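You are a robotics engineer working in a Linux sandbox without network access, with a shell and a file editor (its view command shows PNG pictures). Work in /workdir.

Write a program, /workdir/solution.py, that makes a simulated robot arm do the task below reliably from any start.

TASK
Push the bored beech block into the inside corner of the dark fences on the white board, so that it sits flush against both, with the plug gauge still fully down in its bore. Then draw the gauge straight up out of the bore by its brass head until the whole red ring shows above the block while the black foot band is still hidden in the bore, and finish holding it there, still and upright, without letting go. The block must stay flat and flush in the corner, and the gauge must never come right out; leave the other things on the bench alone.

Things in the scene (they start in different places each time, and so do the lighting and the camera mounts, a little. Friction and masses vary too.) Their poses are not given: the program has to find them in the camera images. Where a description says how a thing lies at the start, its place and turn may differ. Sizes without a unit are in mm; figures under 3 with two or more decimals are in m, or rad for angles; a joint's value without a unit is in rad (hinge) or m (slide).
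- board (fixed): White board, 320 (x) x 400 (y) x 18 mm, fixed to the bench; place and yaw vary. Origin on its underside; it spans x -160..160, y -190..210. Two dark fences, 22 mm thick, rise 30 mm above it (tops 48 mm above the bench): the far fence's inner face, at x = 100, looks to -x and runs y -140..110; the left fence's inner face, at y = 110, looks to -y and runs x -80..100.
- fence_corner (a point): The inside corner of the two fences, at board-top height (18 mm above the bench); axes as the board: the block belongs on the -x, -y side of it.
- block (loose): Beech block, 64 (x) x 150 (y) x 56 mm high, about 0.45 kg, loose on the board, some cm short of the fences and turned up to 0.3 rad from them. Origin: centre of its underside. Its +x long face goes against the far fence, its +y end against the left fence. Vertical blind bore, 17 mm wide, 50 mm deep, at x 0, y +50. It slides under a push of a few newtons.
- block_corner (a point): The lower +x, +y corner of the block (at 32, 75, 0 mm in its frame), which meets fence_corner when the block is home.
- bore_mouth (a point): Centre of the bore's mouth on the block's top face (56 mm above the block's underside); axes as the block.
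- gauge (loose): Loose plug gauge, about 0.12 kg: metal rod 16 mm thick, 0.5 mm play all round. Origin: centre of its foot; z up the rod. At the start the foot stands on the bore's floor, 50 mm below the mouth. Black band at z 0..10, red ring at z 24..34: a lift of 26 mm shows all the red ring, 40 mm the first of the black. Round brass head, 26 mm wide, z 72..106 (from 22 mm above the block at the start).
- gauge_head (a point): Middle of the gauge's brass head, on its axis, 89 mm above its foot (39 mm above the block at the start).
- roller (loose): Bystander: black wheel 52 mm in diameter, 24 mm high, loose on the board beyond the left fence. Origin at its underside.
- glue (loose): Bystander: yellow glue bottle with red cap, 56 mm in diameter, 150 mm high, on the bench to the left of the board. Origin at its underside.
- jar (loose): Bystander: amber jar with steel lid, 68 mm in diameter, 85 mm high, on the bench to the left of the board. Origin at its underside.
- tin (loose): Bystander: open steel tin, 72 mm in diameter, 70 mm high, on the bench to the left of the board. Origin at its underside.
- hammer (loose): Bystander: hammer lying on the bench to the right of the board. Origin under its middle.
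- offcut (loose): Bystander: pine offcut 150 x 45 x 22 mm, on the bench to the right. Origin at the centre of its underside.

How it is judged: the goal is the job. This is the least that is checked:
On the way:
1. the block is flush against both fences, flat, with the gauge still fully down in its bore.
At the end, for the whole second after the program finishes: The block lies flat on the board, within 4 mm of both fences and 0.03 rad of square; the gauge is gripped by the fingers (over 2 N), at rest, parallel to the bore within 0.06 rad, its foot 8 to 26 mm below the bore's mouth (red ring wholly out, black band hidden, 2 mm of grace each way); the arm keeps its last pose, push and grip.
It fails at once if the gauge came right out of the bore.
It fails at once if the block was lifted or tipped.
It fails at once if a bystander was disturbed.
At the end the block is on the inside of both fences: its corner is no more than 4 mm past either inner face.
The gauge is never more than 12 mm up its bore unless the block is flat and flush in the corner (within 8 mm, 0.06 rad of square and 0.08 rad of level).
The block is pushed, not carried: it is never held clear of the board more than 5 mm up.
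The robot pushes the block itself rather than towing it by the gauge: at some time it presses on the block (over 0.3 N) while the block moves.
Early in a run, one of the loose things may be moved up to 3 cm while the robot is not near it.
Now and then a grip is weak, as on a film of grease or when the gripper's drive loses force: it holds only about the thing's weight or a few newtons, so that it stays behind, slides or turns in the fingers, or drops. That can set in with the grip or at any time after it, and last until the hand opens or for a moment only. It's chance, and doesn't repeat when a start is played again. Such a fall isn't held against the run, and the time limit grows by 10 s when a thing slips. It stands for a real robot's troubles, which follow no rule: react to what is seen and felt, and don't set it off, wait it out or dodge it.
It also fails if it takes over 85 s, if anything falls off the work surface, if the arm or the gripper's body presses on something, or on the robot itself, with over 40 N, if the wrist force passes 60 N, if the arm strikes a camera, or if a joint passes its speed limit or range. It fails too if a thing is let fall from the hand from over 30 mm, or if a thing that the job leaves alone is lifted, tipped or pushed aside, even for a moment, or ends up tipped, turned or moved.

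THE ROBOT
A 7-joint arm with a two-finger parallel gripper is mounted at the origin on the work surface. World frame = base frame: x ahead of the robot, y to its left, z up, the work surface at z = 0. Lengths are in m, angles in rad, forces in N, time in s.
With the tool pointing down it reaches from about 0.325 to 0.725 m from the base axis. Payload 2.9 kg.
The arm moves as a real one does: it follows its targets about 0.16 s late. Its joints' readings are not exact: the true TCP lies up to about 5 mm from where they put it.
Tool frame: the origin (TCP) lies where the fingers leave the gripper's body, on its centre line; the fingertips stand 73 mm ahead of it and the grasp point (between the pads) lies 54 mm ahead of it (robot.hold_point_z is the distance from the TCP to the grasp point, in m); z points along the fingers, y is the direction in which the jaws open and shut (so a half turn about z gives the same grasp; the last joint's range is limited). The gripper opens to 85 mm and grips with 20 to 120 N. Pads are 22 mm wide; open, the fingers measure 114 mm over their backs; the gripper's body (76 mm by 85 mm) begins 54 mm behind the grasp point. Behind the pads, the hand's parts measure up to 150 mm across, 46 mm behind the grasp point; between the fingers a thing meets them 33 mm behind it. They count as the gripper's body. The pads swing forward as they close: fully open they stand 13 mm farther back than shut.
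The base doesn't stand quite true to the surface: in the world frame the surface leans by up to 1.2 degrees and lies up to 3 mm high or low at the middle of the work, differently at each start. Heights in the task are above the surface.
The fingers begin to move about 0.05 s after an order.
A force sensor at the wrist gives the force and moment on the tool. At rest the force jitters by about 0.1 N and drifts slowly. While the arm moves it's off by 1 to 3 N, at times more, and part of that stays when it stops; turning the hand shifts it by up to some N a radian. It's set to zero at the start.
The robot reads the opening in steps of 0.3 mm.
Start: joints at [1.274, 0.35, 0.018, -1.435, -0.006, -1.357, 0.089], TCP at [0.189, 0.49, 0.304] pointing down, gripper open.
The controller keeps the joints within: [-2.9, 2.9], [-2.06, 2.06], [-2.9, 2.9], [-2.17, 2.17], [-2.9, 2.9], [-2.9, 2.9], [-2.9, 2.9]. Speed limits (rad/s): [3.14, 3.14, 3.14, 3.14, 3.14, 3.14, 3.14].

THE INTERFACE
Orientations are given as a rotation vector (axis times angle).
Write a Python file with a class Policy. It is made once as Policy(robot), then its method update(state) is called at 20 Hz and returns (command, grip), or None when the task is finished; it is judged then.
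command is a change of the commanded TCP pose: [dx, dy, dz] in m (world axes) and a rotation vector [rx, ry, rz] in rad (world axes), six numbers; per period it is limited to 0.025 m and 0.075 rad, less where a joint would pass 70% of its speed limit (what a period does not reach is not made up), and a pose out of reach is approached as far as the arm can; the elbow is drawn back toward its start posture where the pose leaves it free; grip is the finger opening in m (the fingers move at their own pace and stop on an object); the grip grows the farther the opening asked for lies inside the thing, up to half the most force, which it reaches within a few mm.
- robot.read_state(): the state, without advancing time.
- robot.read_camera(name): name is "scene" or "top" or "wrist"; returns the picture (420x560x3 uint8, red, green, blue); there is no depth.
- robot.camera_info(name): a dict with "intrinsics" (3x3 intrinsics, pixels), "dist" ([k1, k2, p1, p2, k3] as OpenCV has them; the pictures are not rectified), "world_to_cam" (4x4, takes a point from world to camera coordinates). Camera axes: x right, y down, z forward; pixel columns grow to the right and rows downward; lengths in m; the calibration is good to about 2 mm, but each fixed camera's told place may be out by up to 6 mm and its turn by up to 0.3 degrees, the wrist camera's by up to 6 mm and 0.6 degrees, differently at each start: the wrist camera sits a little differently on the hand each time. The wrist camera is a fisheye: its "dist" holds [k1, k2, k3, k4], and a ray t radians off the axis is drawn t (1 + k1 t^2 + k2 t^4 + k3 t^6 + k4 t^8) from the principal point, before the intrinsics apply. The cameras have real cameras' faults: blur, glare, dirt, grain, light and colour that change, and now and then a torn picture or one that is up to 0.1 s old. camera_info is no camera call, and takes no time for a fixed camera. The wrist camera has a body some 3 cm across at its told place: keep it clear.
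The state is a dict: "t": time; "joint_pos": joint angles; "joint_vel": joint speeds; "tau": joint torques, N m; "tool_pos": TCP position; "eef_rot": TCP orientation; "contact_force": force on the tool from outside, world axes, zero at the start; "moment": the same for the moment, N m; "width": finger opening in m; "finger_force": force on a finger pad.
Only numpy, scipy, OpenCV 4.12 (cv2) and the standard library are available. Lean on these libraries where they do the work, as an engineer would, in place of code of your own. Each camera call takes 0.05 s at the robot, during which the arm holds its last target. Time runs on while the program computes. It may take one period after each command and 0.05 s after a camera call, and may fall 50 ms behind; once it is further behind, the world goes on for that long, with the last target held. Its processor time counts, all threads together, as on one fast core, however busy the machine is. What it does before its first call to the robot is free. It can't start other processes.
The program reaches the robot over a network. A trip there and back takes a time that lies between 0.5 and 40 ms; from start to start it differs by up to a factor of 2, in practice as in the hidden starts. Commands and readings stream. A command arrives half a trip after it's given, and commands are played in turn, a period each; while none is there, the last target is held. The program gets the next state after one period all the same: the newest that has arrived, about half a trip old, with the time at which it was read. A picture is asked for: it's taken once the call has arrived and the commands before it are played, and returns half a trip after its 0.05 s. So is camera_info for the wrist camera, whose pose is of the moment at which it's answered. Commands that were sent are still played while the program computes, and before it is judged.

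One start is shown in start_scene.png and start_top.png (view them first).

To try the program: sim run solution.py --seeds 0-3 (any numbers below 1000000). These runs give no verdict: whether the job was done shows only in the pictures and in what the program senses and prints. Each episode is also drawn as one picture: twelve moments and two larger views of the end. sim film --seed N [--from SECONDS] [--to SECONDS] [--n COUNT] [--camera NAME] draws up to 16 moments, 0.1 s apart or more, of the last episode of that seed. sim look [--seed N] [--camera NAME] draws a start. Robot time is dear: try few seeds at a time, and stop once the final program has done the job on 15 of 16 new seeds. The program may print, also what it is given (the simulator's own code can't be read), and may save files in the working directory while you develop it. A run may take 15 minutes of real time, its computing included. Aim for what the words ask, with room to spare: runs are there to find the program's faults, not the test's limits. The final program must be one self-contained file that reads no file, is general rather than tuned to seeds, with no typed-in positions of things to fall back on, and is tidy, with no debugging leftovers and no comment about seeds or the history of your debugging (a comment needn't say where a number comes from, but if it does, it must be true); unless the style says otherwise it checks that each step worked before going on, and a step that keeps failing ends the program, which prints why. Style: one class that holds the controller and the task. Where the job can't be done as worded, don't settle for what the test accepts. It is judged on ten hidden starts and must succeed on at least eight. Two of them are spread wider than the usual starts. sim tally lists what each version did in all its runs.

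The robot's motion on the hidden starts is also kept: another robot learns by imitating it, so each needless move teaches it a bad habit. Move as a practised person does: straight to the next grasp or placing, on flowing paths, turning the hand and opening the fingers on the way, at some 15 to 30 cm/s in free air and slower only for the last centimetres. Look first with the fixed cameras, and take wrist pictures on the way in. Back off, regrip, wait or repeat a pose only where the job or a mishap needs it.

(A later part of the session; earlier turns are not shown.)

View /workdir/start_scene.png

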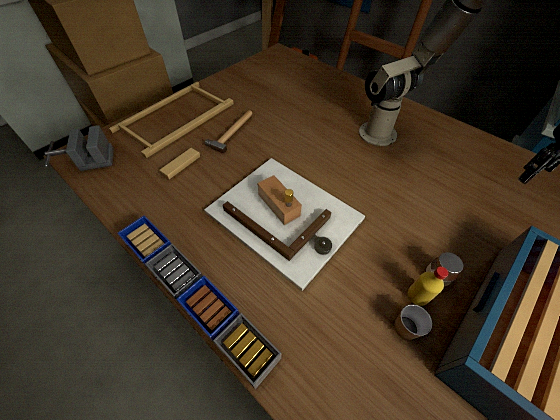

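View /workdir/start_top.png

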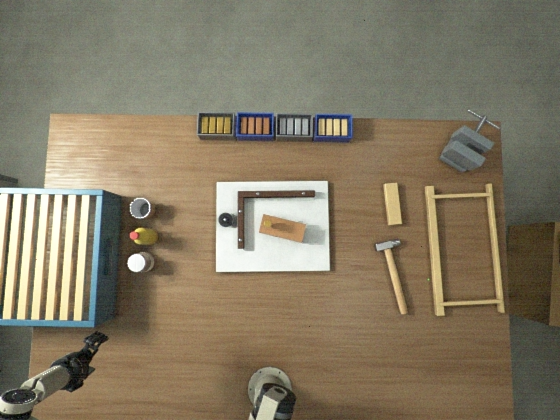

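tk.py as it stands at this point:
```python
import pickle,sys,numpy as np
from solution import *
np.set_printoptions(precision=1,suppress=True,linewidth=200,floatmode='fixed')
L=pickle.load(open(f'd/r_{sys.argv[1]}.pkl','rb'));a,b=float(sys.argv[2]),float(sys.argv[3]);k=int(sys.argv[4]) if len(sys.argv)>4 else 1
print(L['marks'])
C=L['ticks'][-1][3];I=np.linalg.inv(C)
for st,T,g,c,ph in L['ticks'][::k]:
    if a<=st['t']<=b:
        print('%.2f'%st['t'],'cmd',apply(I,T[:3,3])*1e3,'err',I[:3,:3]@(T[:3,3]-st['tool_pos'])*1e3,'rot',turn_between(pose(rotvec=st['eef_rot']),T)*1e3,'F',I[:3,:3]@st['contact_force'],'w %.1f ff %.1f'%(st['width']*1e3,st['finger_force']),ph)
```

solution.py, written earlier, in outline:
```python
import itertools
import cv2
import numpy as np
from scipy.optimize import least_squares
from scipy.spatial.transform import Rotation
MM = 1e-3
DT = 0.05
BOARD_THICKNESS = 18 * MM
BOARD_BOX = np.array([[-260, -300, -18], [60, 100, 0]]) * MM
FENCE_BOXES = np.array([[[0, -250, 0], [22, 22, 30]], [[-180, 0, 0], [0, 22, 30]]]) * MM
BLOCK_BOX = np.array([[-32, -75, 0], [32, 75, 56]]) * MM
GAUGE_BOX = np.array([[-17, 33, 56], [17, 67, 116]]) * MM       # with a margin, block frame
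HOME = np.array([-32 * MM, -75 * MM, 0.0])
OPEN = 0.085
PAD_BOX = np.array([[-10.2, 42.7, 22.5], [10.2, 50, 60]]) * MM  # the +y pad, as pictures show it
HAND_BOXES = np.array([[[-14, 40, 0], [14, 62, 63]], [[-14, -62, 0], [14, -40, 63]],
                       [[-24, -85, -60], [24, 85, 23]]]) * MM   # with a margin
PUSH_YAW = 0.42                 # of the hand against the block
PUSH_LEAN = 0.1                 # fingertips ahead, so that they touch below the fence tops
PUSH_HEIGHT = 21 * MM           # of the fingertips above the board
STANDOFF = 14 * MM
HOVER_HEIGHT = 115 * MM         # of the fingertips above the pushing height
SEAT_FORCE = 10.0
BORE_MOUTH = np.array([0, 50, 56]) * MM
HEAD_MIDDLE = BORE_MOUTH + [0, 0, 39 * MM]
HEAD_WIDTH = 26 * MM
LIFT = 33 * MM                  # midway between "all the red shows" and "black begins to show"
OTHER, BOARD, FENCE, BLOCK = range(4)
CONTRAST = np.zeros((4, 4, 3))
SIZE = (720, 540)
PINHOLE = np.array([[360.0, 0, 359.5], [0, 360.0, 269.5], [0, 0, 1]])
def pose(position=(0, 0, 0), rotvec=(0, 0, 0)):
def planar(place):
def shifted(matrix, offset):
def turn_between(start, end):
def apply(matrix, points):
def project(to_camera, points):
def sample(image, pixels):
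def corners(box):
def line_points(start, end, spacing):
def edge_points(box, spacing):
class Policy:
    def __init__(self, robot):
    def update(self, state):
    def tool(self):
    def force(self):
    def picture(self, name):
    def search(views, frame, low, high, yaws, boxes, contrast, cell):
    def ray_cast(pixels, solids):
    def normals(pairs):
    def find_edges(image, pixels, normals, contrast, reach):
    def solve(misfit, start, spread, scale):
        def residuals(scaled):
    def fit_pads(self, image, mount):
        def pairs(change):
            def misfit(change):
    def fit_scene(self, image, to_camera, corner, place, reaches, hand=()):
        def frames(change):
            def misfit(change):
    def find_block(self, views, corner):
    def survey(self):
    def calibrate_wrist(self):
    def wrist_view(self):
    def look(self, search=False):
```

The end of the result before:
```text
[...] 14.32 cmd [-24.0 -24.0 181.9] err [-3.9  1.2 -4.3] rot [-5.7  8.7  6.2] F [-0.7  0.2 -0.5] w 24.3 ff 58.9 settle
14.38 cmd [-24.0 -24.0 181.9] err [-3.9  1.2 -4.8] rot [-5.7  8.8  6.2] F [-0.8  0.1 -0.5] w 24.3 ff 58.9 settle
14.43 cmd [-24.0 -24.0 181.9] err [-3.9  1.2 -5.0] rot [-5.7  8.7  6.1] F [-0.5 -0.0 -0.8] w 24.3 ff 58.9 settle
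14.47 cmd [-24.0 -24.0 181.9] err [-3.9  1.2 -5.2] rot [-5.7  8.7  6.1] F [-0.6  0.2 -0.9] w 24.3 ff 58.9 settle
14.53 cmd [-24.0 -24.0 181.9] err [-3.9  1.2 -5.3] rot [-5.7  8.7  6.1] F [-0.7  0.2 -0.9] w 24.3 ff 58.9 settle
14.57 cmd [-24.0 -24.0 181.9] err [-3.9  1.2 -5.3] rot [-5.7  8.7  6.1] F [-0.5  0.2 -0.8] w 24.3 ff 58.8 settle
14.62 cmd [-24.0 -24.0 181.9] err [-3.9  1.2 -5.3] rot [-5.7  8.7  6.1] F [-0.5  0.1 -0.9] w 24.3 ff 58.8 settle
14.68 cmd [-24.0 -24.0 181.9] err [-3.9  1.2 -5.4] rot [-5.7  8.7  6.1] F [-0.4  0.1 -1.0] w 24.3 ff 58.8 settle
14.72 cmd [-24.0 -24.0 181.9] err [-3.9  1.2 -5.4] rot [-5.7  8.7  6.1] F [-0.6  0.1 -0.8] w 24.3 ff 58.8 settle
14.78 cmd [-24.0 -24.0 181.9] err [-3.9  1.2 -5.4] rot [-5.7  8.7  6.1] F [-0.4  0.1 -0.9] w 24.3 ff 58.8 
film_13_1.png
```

```bash
cd /workdir; cat > sh.py <<'E'
import pickle,sys,cv2,numpy as np
from solution import *
np.set_printoptions(precision=1,suppress=True,linewidth=200,floatmode='fixed')
class Rb:
    hold_point_z=.0539
    def __init__(s,L): s.L=L
    def camera_info(s,n): return s.L['info'][n]
    def read_state(s): return s.L['ticks'][0][0]
    def read_camera(s,n): return s.im
def load(n):
    L=pickle.load(open(f'd/r_{n}.pkl','rb'));r=Rb(L);p=Policy(r);p.mount=L['mount'];return L,r,p
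def vis(im): return np.nan_to_num(np.exp(im)-25).clip(0,255).astype(np.uint8)
if __name__=='__main__':
    L,r,p=load(sys.argv[1]);out=[]
    F={f['pic']:f for f in L['fits']}
    for i,(n,im,st) in enumerate(L['pics']):
        if n!='wrist' or st['t']<1: continue
        r.im=im;I=p.picture(n);v=vis(I)
        if i in F:
            f=F[i];c,pl,sh=p.fit_scene(I,f['cam'],f['corner'],f['place'],(20,8,3),[(OTHER,b,p.mount) for b in HAND_BOXES])
            print(i,st['t'],c[:3,3]*1e3,turn_between(np.eye(4),c)*1e3,(pl-HOME)*1e3,round(sh,2),p.dbg[3][9:])
            for a,b,g in zip(*p.dbg[:3]): cv2.circle(v,tuple(np.round(a).astype(int)),1,(0,255,0) if g else (255,0,0),-1)
        cv2.putText(v,'%d %.1f'%(i,st['t']),(10,30),0,.8,(255,255,255));out.append(v[20:-20,20:-20])
    while len(out)%3: out.append(out[0]*0)
    cv2.imwrite('d/a.png',np.vstack([np.hstack(out[i:i+3]) for i in range(0,len(out),3)])[...,::-1])
E
python3 sh.py 0
```

View /workdir/d/a.png

View /workdir/pics/film_13_1.png

```text
3 3.1083 [682.0 133.2  11.0] [ -0.1   2.1 222.1] [-75.9 -76.9 -50.6] 0.74 [-1.3  0.2]
4 3.6667 [681.2 136.9  12.0] [ -2.5   5.9 215.4] [-77.2 -79.0 -43.2] 0.87 [-0.4  0.3]
5 8.625 [679.2 135.0  18.5] [  4.1   4.0 223.8] [ 0.1  0.7 -0.8] 0.97 [-1.6  0.5]
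6 10.1417 [678.4 136.4  15.5] [  6.7   8.9 221.8] [  1.3   0.4 -20.3] 0.81 [-0.2  0.0]
7 11.15 [675.9 135.3  16.6] [  6.2   9.8 222.7] [ 9.3  1.0 26.2] 0.67 [-0.1  0.0]
8 11.8083 [676.1 135.4  19.1] [  6.5  10.2 222.8] [ 9.3 -1.2 23.4] 0.07 [-0.1 -0.0]
```

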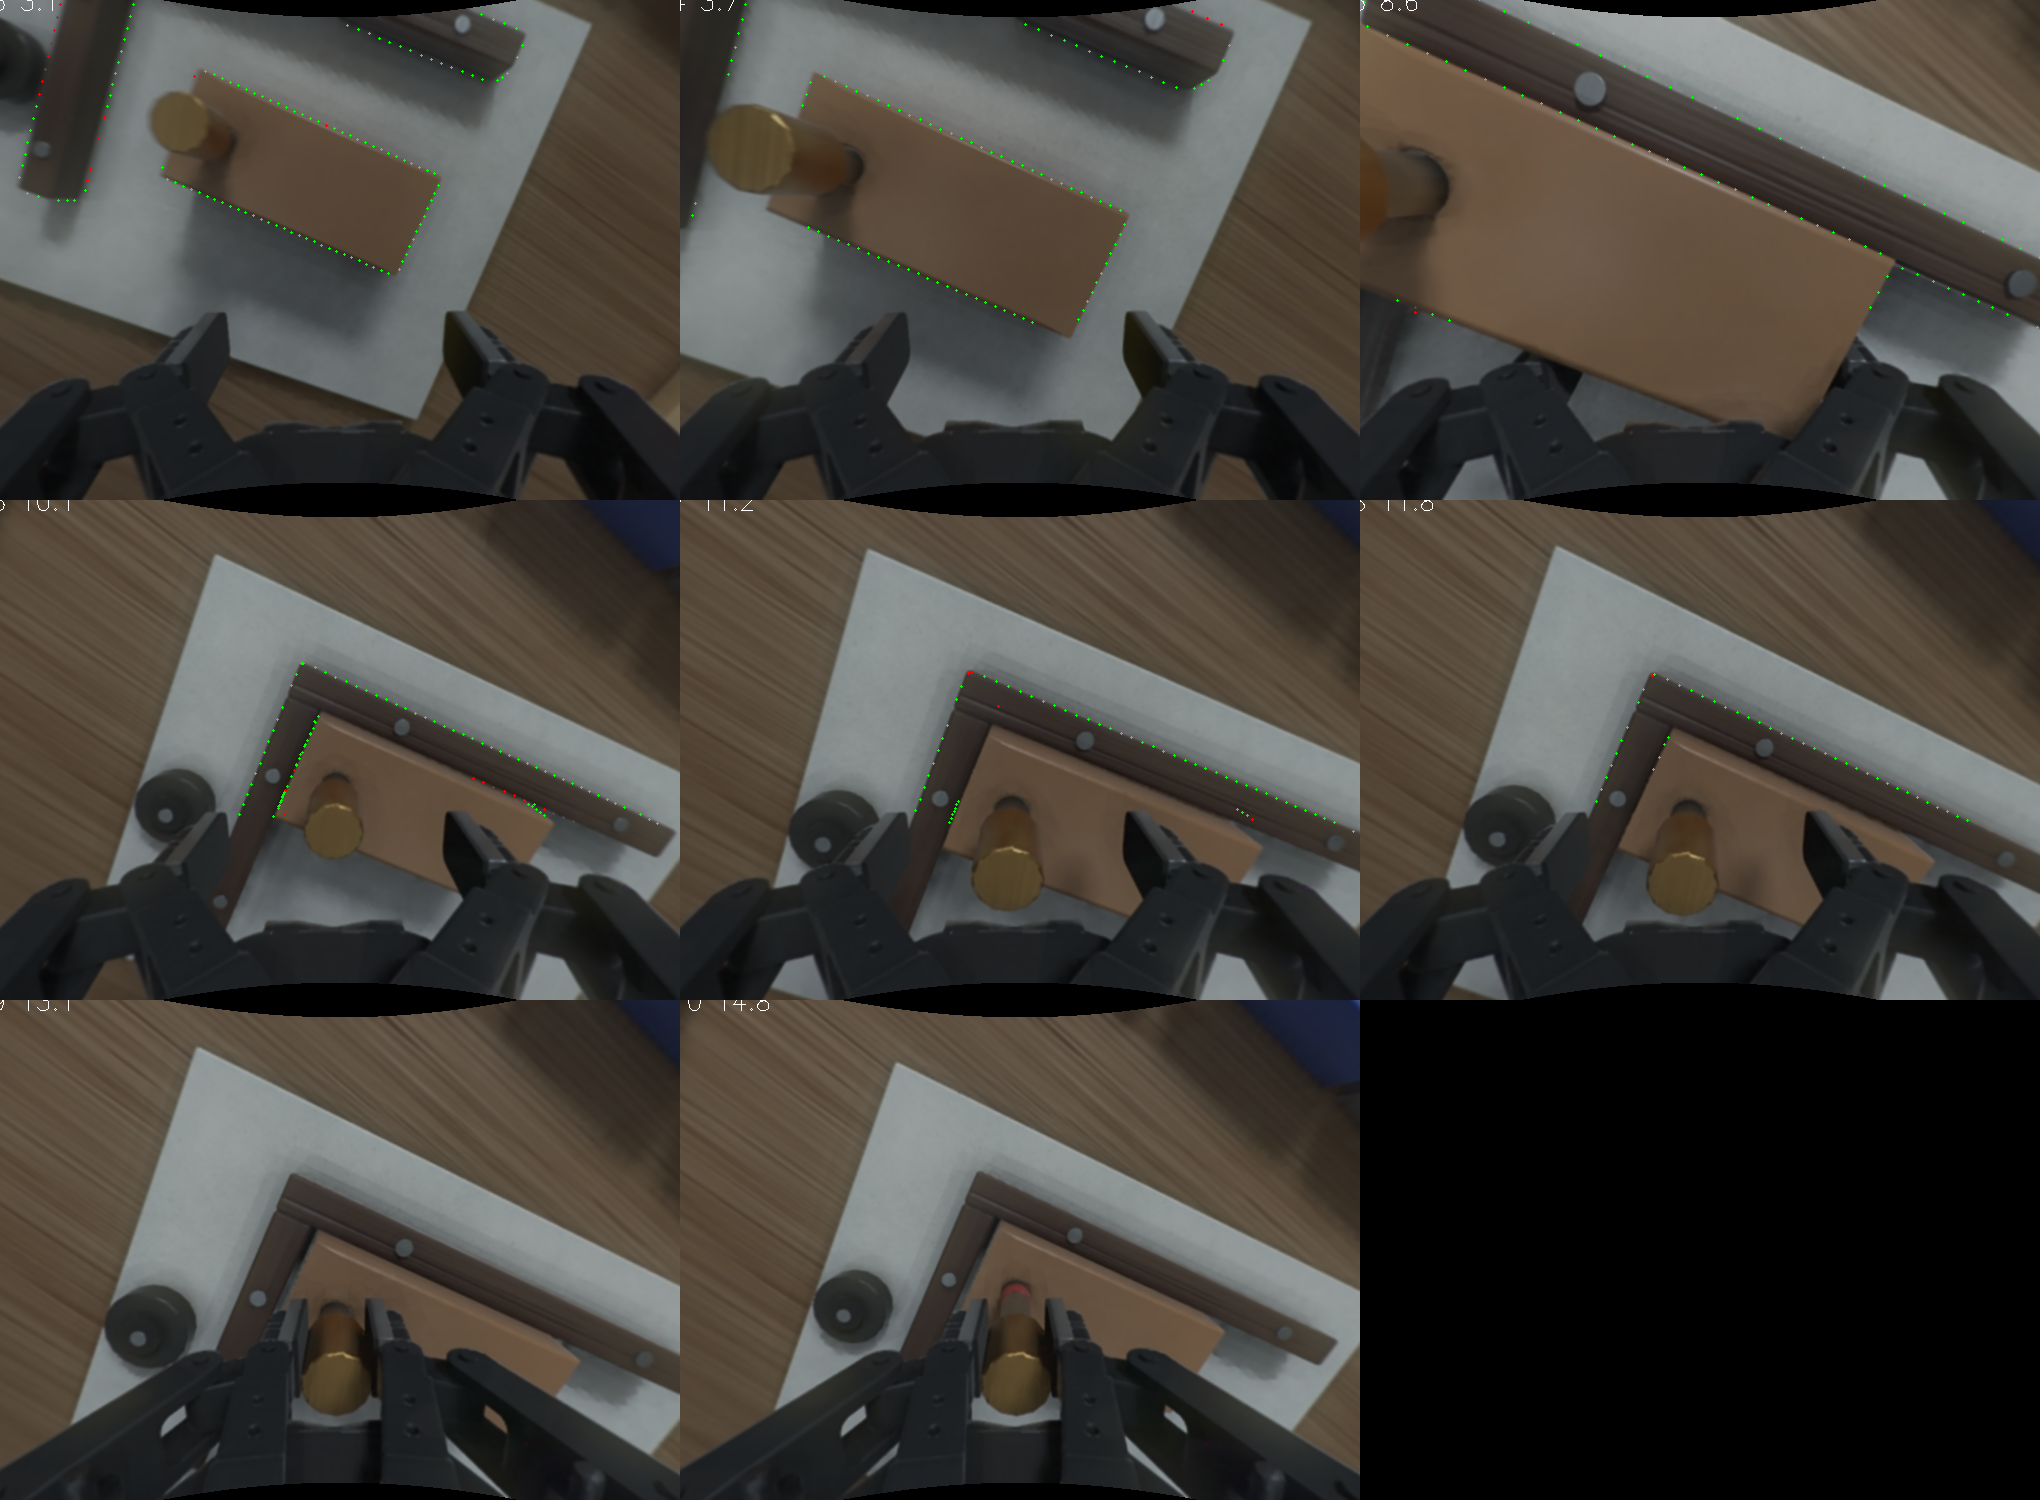

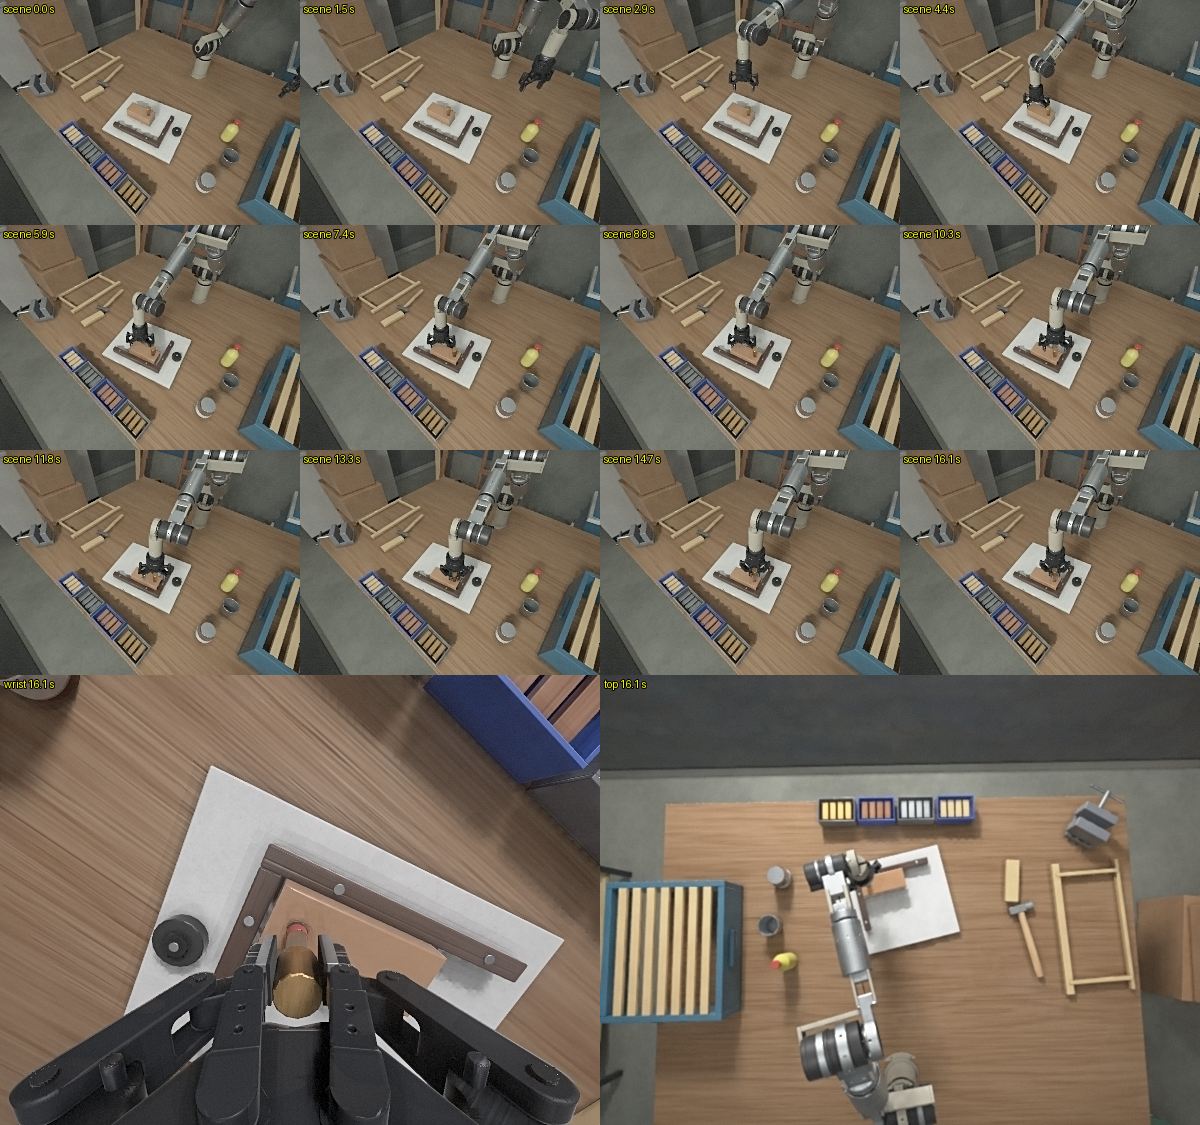

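```bash
cd /workdir; python3 tk.py 0 6.4 7.9 2; python3 - <<'E'
import pickle,numpy as np
from solution import *
L=pickle.load(open('d/r_0.pkl','rb'))
np.set_printoptions(precision=3,suppress=True,linewidth=200)
for st,T,g,c,ph in L['ticks']:
    if 5.5<st['t']<9 and int(st['t']*20)%5==0: print(round(st['t'],2),st['joint_pos'],st['moment'],st['contact_force'])
t=np.array([k[0]['t'] for k in L['ticks']]);X=np.array([k[0]['tool_pos'] for k in L['ticks']]);C=np.array([k[1][:3,3] for k in L['ticks']])
# lag model: first order on the previous target
for tau in (.1,.12,.14,.16,.18):
    y=C[0].copy();E=[]
    for i in range(1,len(t)):
        y+= (C[i-1]-y)*(1-np.exp(-(t[i]-t[i-1])/tau));E.append(y-X[i])
    E=np.array(E);print(tau,E[[20,30,40,45,50,52,54,56,58,60,62,66,70,74,78,82,90,100]].T*1e3)
E
```

```text
[('transit', 0.0083), ('down', 3.6667), ('push', 4.3167), ('seat', 6.0667), ('hop', 8.625), ('close', 11.8083), ('lift', 13.075)]
6.42 cmd [ -59.9 -117.4   75.9] err [-1.3  5.3 -5.5] rot [ 3.8  4.1 -3.1] F [-8.0 -1.7  3.7] w 85.0 ff 3.8 
6.52 cmd [ -59.8 -116.6   75.9] err [-1.2  6.1 -5.5] rot [ 5.2  3.7 -2.4] F [-8.7 -1.6  4.3] w 85.0 ff 4.1 
6.62 cmd [ -59.7 -115.8   75.9] err [-1.2  6.9 -5.6] rot [ 6.5  3.4 -1.8] F [-9.4 -1.3  4.9] w 85.0 ff 4.5 
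6.72 cmd [ -59.8 -115.0   75.9] err [-1.2  7.6 -5.6] rot [ 7.7  3.0 -1.2] F [-10.3  -1.1   5.7] w 85.0 ff 5.0 
6.82 cmd [ -59.9 -114.2   75.9] err [-1.5  8.3 -5.6] rot [ 9.0  2.8 -1.6] F [-11.5  -1.7   6.5] w 85.0 ff 5.6 
6.92 cmd [ -60.2 -113.4   75.9] err [-1.9  9.0 -5.7] rot [10.4  2.5 -2.2] F [-13.1  -2.5   7.8] w 85.0 ff 6.4 
7.02 cmd [ -60.6 -112.7   75.9] err [-2.4  9.6 -5.7] rot [11.5  2.3 -2.6] F [-14.2  -3.2   9.2] w 85.0 ff 7.1 
7.12 cmd [ -61.1 -112.0   75.9] err [-2.8 10.2 -5.6] rot [12.1  2.0 -1.7] F [-14.0  -3.6  11.9] w 85.0 ff 6.8 
7.22 cmd [ -61.1 -111.3   75.9] err [-2.6  9.7 -4.5] rot [11.0  0.3  0.9] F [-8.4 -3.5  5.8] w 85.0 ff 4.5 
7.32 cmd [ -61.0 -110.7   75.9] err [-2.4  9.4 -4.2] rot [10.6 -0.2  1.1] F [-8.7 -3.8  9.4] w 85.0 ff 5.0 
7.42 cmd [ -60.9 -110.1   75.9] err [-2.3  9.6 -4.2] rot [11.1  0.2  1.3] F [-8.7 -4.1  8.4] w 85.0 ff 5.0 
7.52 cmd [ -60.8 -109.4   75.9] err [-2.2  9.4 -4.2] rot [11.0 -0.1  1.1] F [-9.0 -3.8  8.9] w 85.0 ff 5.1 
7.62 cmd [ -60.7 -108.8   75.9] err [-2.2  9.5 -4.2] rot [11.2 -0.3  1.0] F [-9.2 -3.9  8.7] w 85.0 ff 5.2 
7.72 cmd [ -60.6 -108.2   75.9] err [-2.1  9.4 -4.2] rot [11.3 -0.5  1.0] F [-9.0 -4.1  9.3] w 85.0 ff 5.3 
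7.82 cmd [ -60.6 -107.6   75.9] err [-2.1  9.7 -4.2] rot [11.4 -0.5  1.2] F [-9.2 -4.2  9.5] w 85.0 ff 5.3 
5.52 [ 0.023  0.739 -0.037 -1.385  0.107 -0.936 -0.685] [-0.195  0.145 -0.001] [-0.647 -0.831  0.054]
5.77 [ 0.038  0.752 -0.021 -1.359  0.091 -0.947 -0.656] [-0.188  0.143  0.008] [-0.76  -0.63  -0.604]
6.02 [ 0.05   0.764 -0.009 -1.337  0.078 -0.957 -0.637] [-0.284  0.248  0.069] [-1.285 -0.796 -0.073]
6.27 [ 0.052  0.767 -0.    -1.33   0.064 -0.963 -0.619] [-0.428  1.035  0.3  ] [-6.166 -2.796  2.898]
6.52 [ 0.052  0.767  0.004 -1.329  0.053 -0.965 -0.612] [-0.435  1.4    0.398] [-8.122 -3.514  4.393]
6.77 [ 0.052  0.767  0.007 -1.329  0.047 -0.965 -0.606] [-0.387  1.8    0.504] [-10.212  -3.731   6.312]
7.02 [ 0.051  0.767  0.011 -1.33   0.04  -0.966 -0.602] [-0.718  2.356  0.667] [-13.06   -6.282   9.345]
7.27 [ 0.051  0.767  0.016 -1.333  0.036 -0.965 -0.593] [-0.672  1.258  0.339] [-7.215 -5.41   7.496]
7.52 [ 0.05   0.766  0.02  -1.335  0.032 -0.963 -0.587] [-0.703  1.311  0.333] [-7.835 -5.766  8.961]
7.77 [ 0.05   0.764  0.025 -1.337  0.028 -0.963 -0.582] [-0.757  1.373  0.335] [-7.845 -6.192  9.336]
8.02 [ 0.05   0.763  0.028 -1.339  0.023 -0.962 -0.578] [-0.837  1.385  0.342] [-7.779 -6.901  9.402]
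8.27 [ 0.049  0.762  0.031 -1.341  0.019 -0.961 -0.574] [-1.044  1.341  0.349] [-7.289 -8.341  8.683]
8.52 [ 0.048  0.762  0.034 -1.342  0.015 -0.96  -0.57 ] [-1.229  1.3    0.341] [-7.248 -9.24   8.649]
8.78 [ 0.046  0.76   0.037 -1.346  0.014 -0.957 -0.568] [-1.175  0.767  0.277] [-3.637 -8.571  4.453]
0.1 [[  8.359  10.595  13.058  13.059  10.077   6.69    0.478  -1.546  -4.113  -4.037  -4.099  -4.597  -3.938  -1.751   1.54    0.418  -0.968  -1.244]
 [-20.193 -19.148 -19.687 -17.812 -12.361  -1.751   4.45    2.462   0.578  -1.349  -2.101  -0.264   0.975   3.772   3.906   7.247   5.206   5.251]
 [ -6.859  -9.082  -9.487 -12.345 -17.186 -18.155 -12.266 -15.24  -17.688 -16.874 -14.789 -13.508 -13.469  -8.98   -3.851  -4.478  -5.221  -5.37 ]]
0.12 [[  5.135   7.367   9.853   9.899   7.424   4.745  -0.111  -1.98   -4.548  -4.489  -4.485  -4.697  -4.026  -2.111   0.972  -0.358  -1.734  -1.954]
 [-15.293 -14.24  -14.815 -13.009  -8.326   1.207   5.304   2.922   0.853  -1.162  -1.972  -0.26    0.857   3.349   3.352   6.343   4.075   4.072]
 [ -6.557  -8.582  -8.618 -11.07  -15.03  -15.691 -10.91  -13.782 -15.913 -14.868 -12.793 -11.872 -11.633  -7.715  -3.454  -4.376  -5.209  -5.363]]
0.14 [[  1.917   4.122   6.631   6.716   4.663   2.598  -0.922  -2.552  -5.052  -4.973  -4.903  -4.835  -4.121  -2.427   0.45   -1.099  -2.505  -2.67 ]
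 [-10.4    -9.308  -9.916  -8.17   -4.129   4.471   6.499   3.625   1.284  -0.881  -1.786  -0.232   0.765   2.977   2.837   5.496   2.957   2.891]
 [ -6.266  -8.097  -7.779  -9.852 -12.996 -13.34   -9.39  -12.267 -14.169 -12.916 -10.814 -10.215  -9.81   -6.341  -2.912  -4.201  -5.188  -5.354]]
0.16 [[ -1.275   0.87    3.396   3.517   1.822   0.291  -1.946  -3.281  -5.652  -5.512  -5.364  -5.012  -4.232  -2.712  -0.03   -1.802  -3.276  -3.393]
 [ -5.548  -4.364  -4.998  -3.307   0.19    7.979   8.022   4.594   1.905  -0.47   -1.513  -0.168   0.7     2.654   2.361   4.702   1.857   1.711]
 [ -5.988  -7.627  -6.97   -8.69  -11.076 -11.104  -7.764 -10.694 -12.433 -11.004  -8.855  -8.535  -7.997  -4.888  -2.235  -3.94   -5.151  -5.345]]
0.18 [[ -4.422  -2.384   0.153   0.307  -1.081  -2.145  -3.168  -4.173  -6.366  -6.128  -5.882  -5.234  -4.365  -2.977  -0.475  -2.467  -4.043  -4.12 ]
 [ -0.764   0.582  -0.068   1.574   4.605  11.684   9.85    5.83    2.738   0.097  -1.127  -0.055   0.669   2.378   1.924   3.962   0.782   0.533]
 [ -5.721  -7.173  -6.191  -7.578  -9.261  -8.978  -6.073  -9.077 -10.699  -9.12   -6.918  -6.833  -6.192  -3.376  -1.438  -3.588  -5.091  -5.333]]
```

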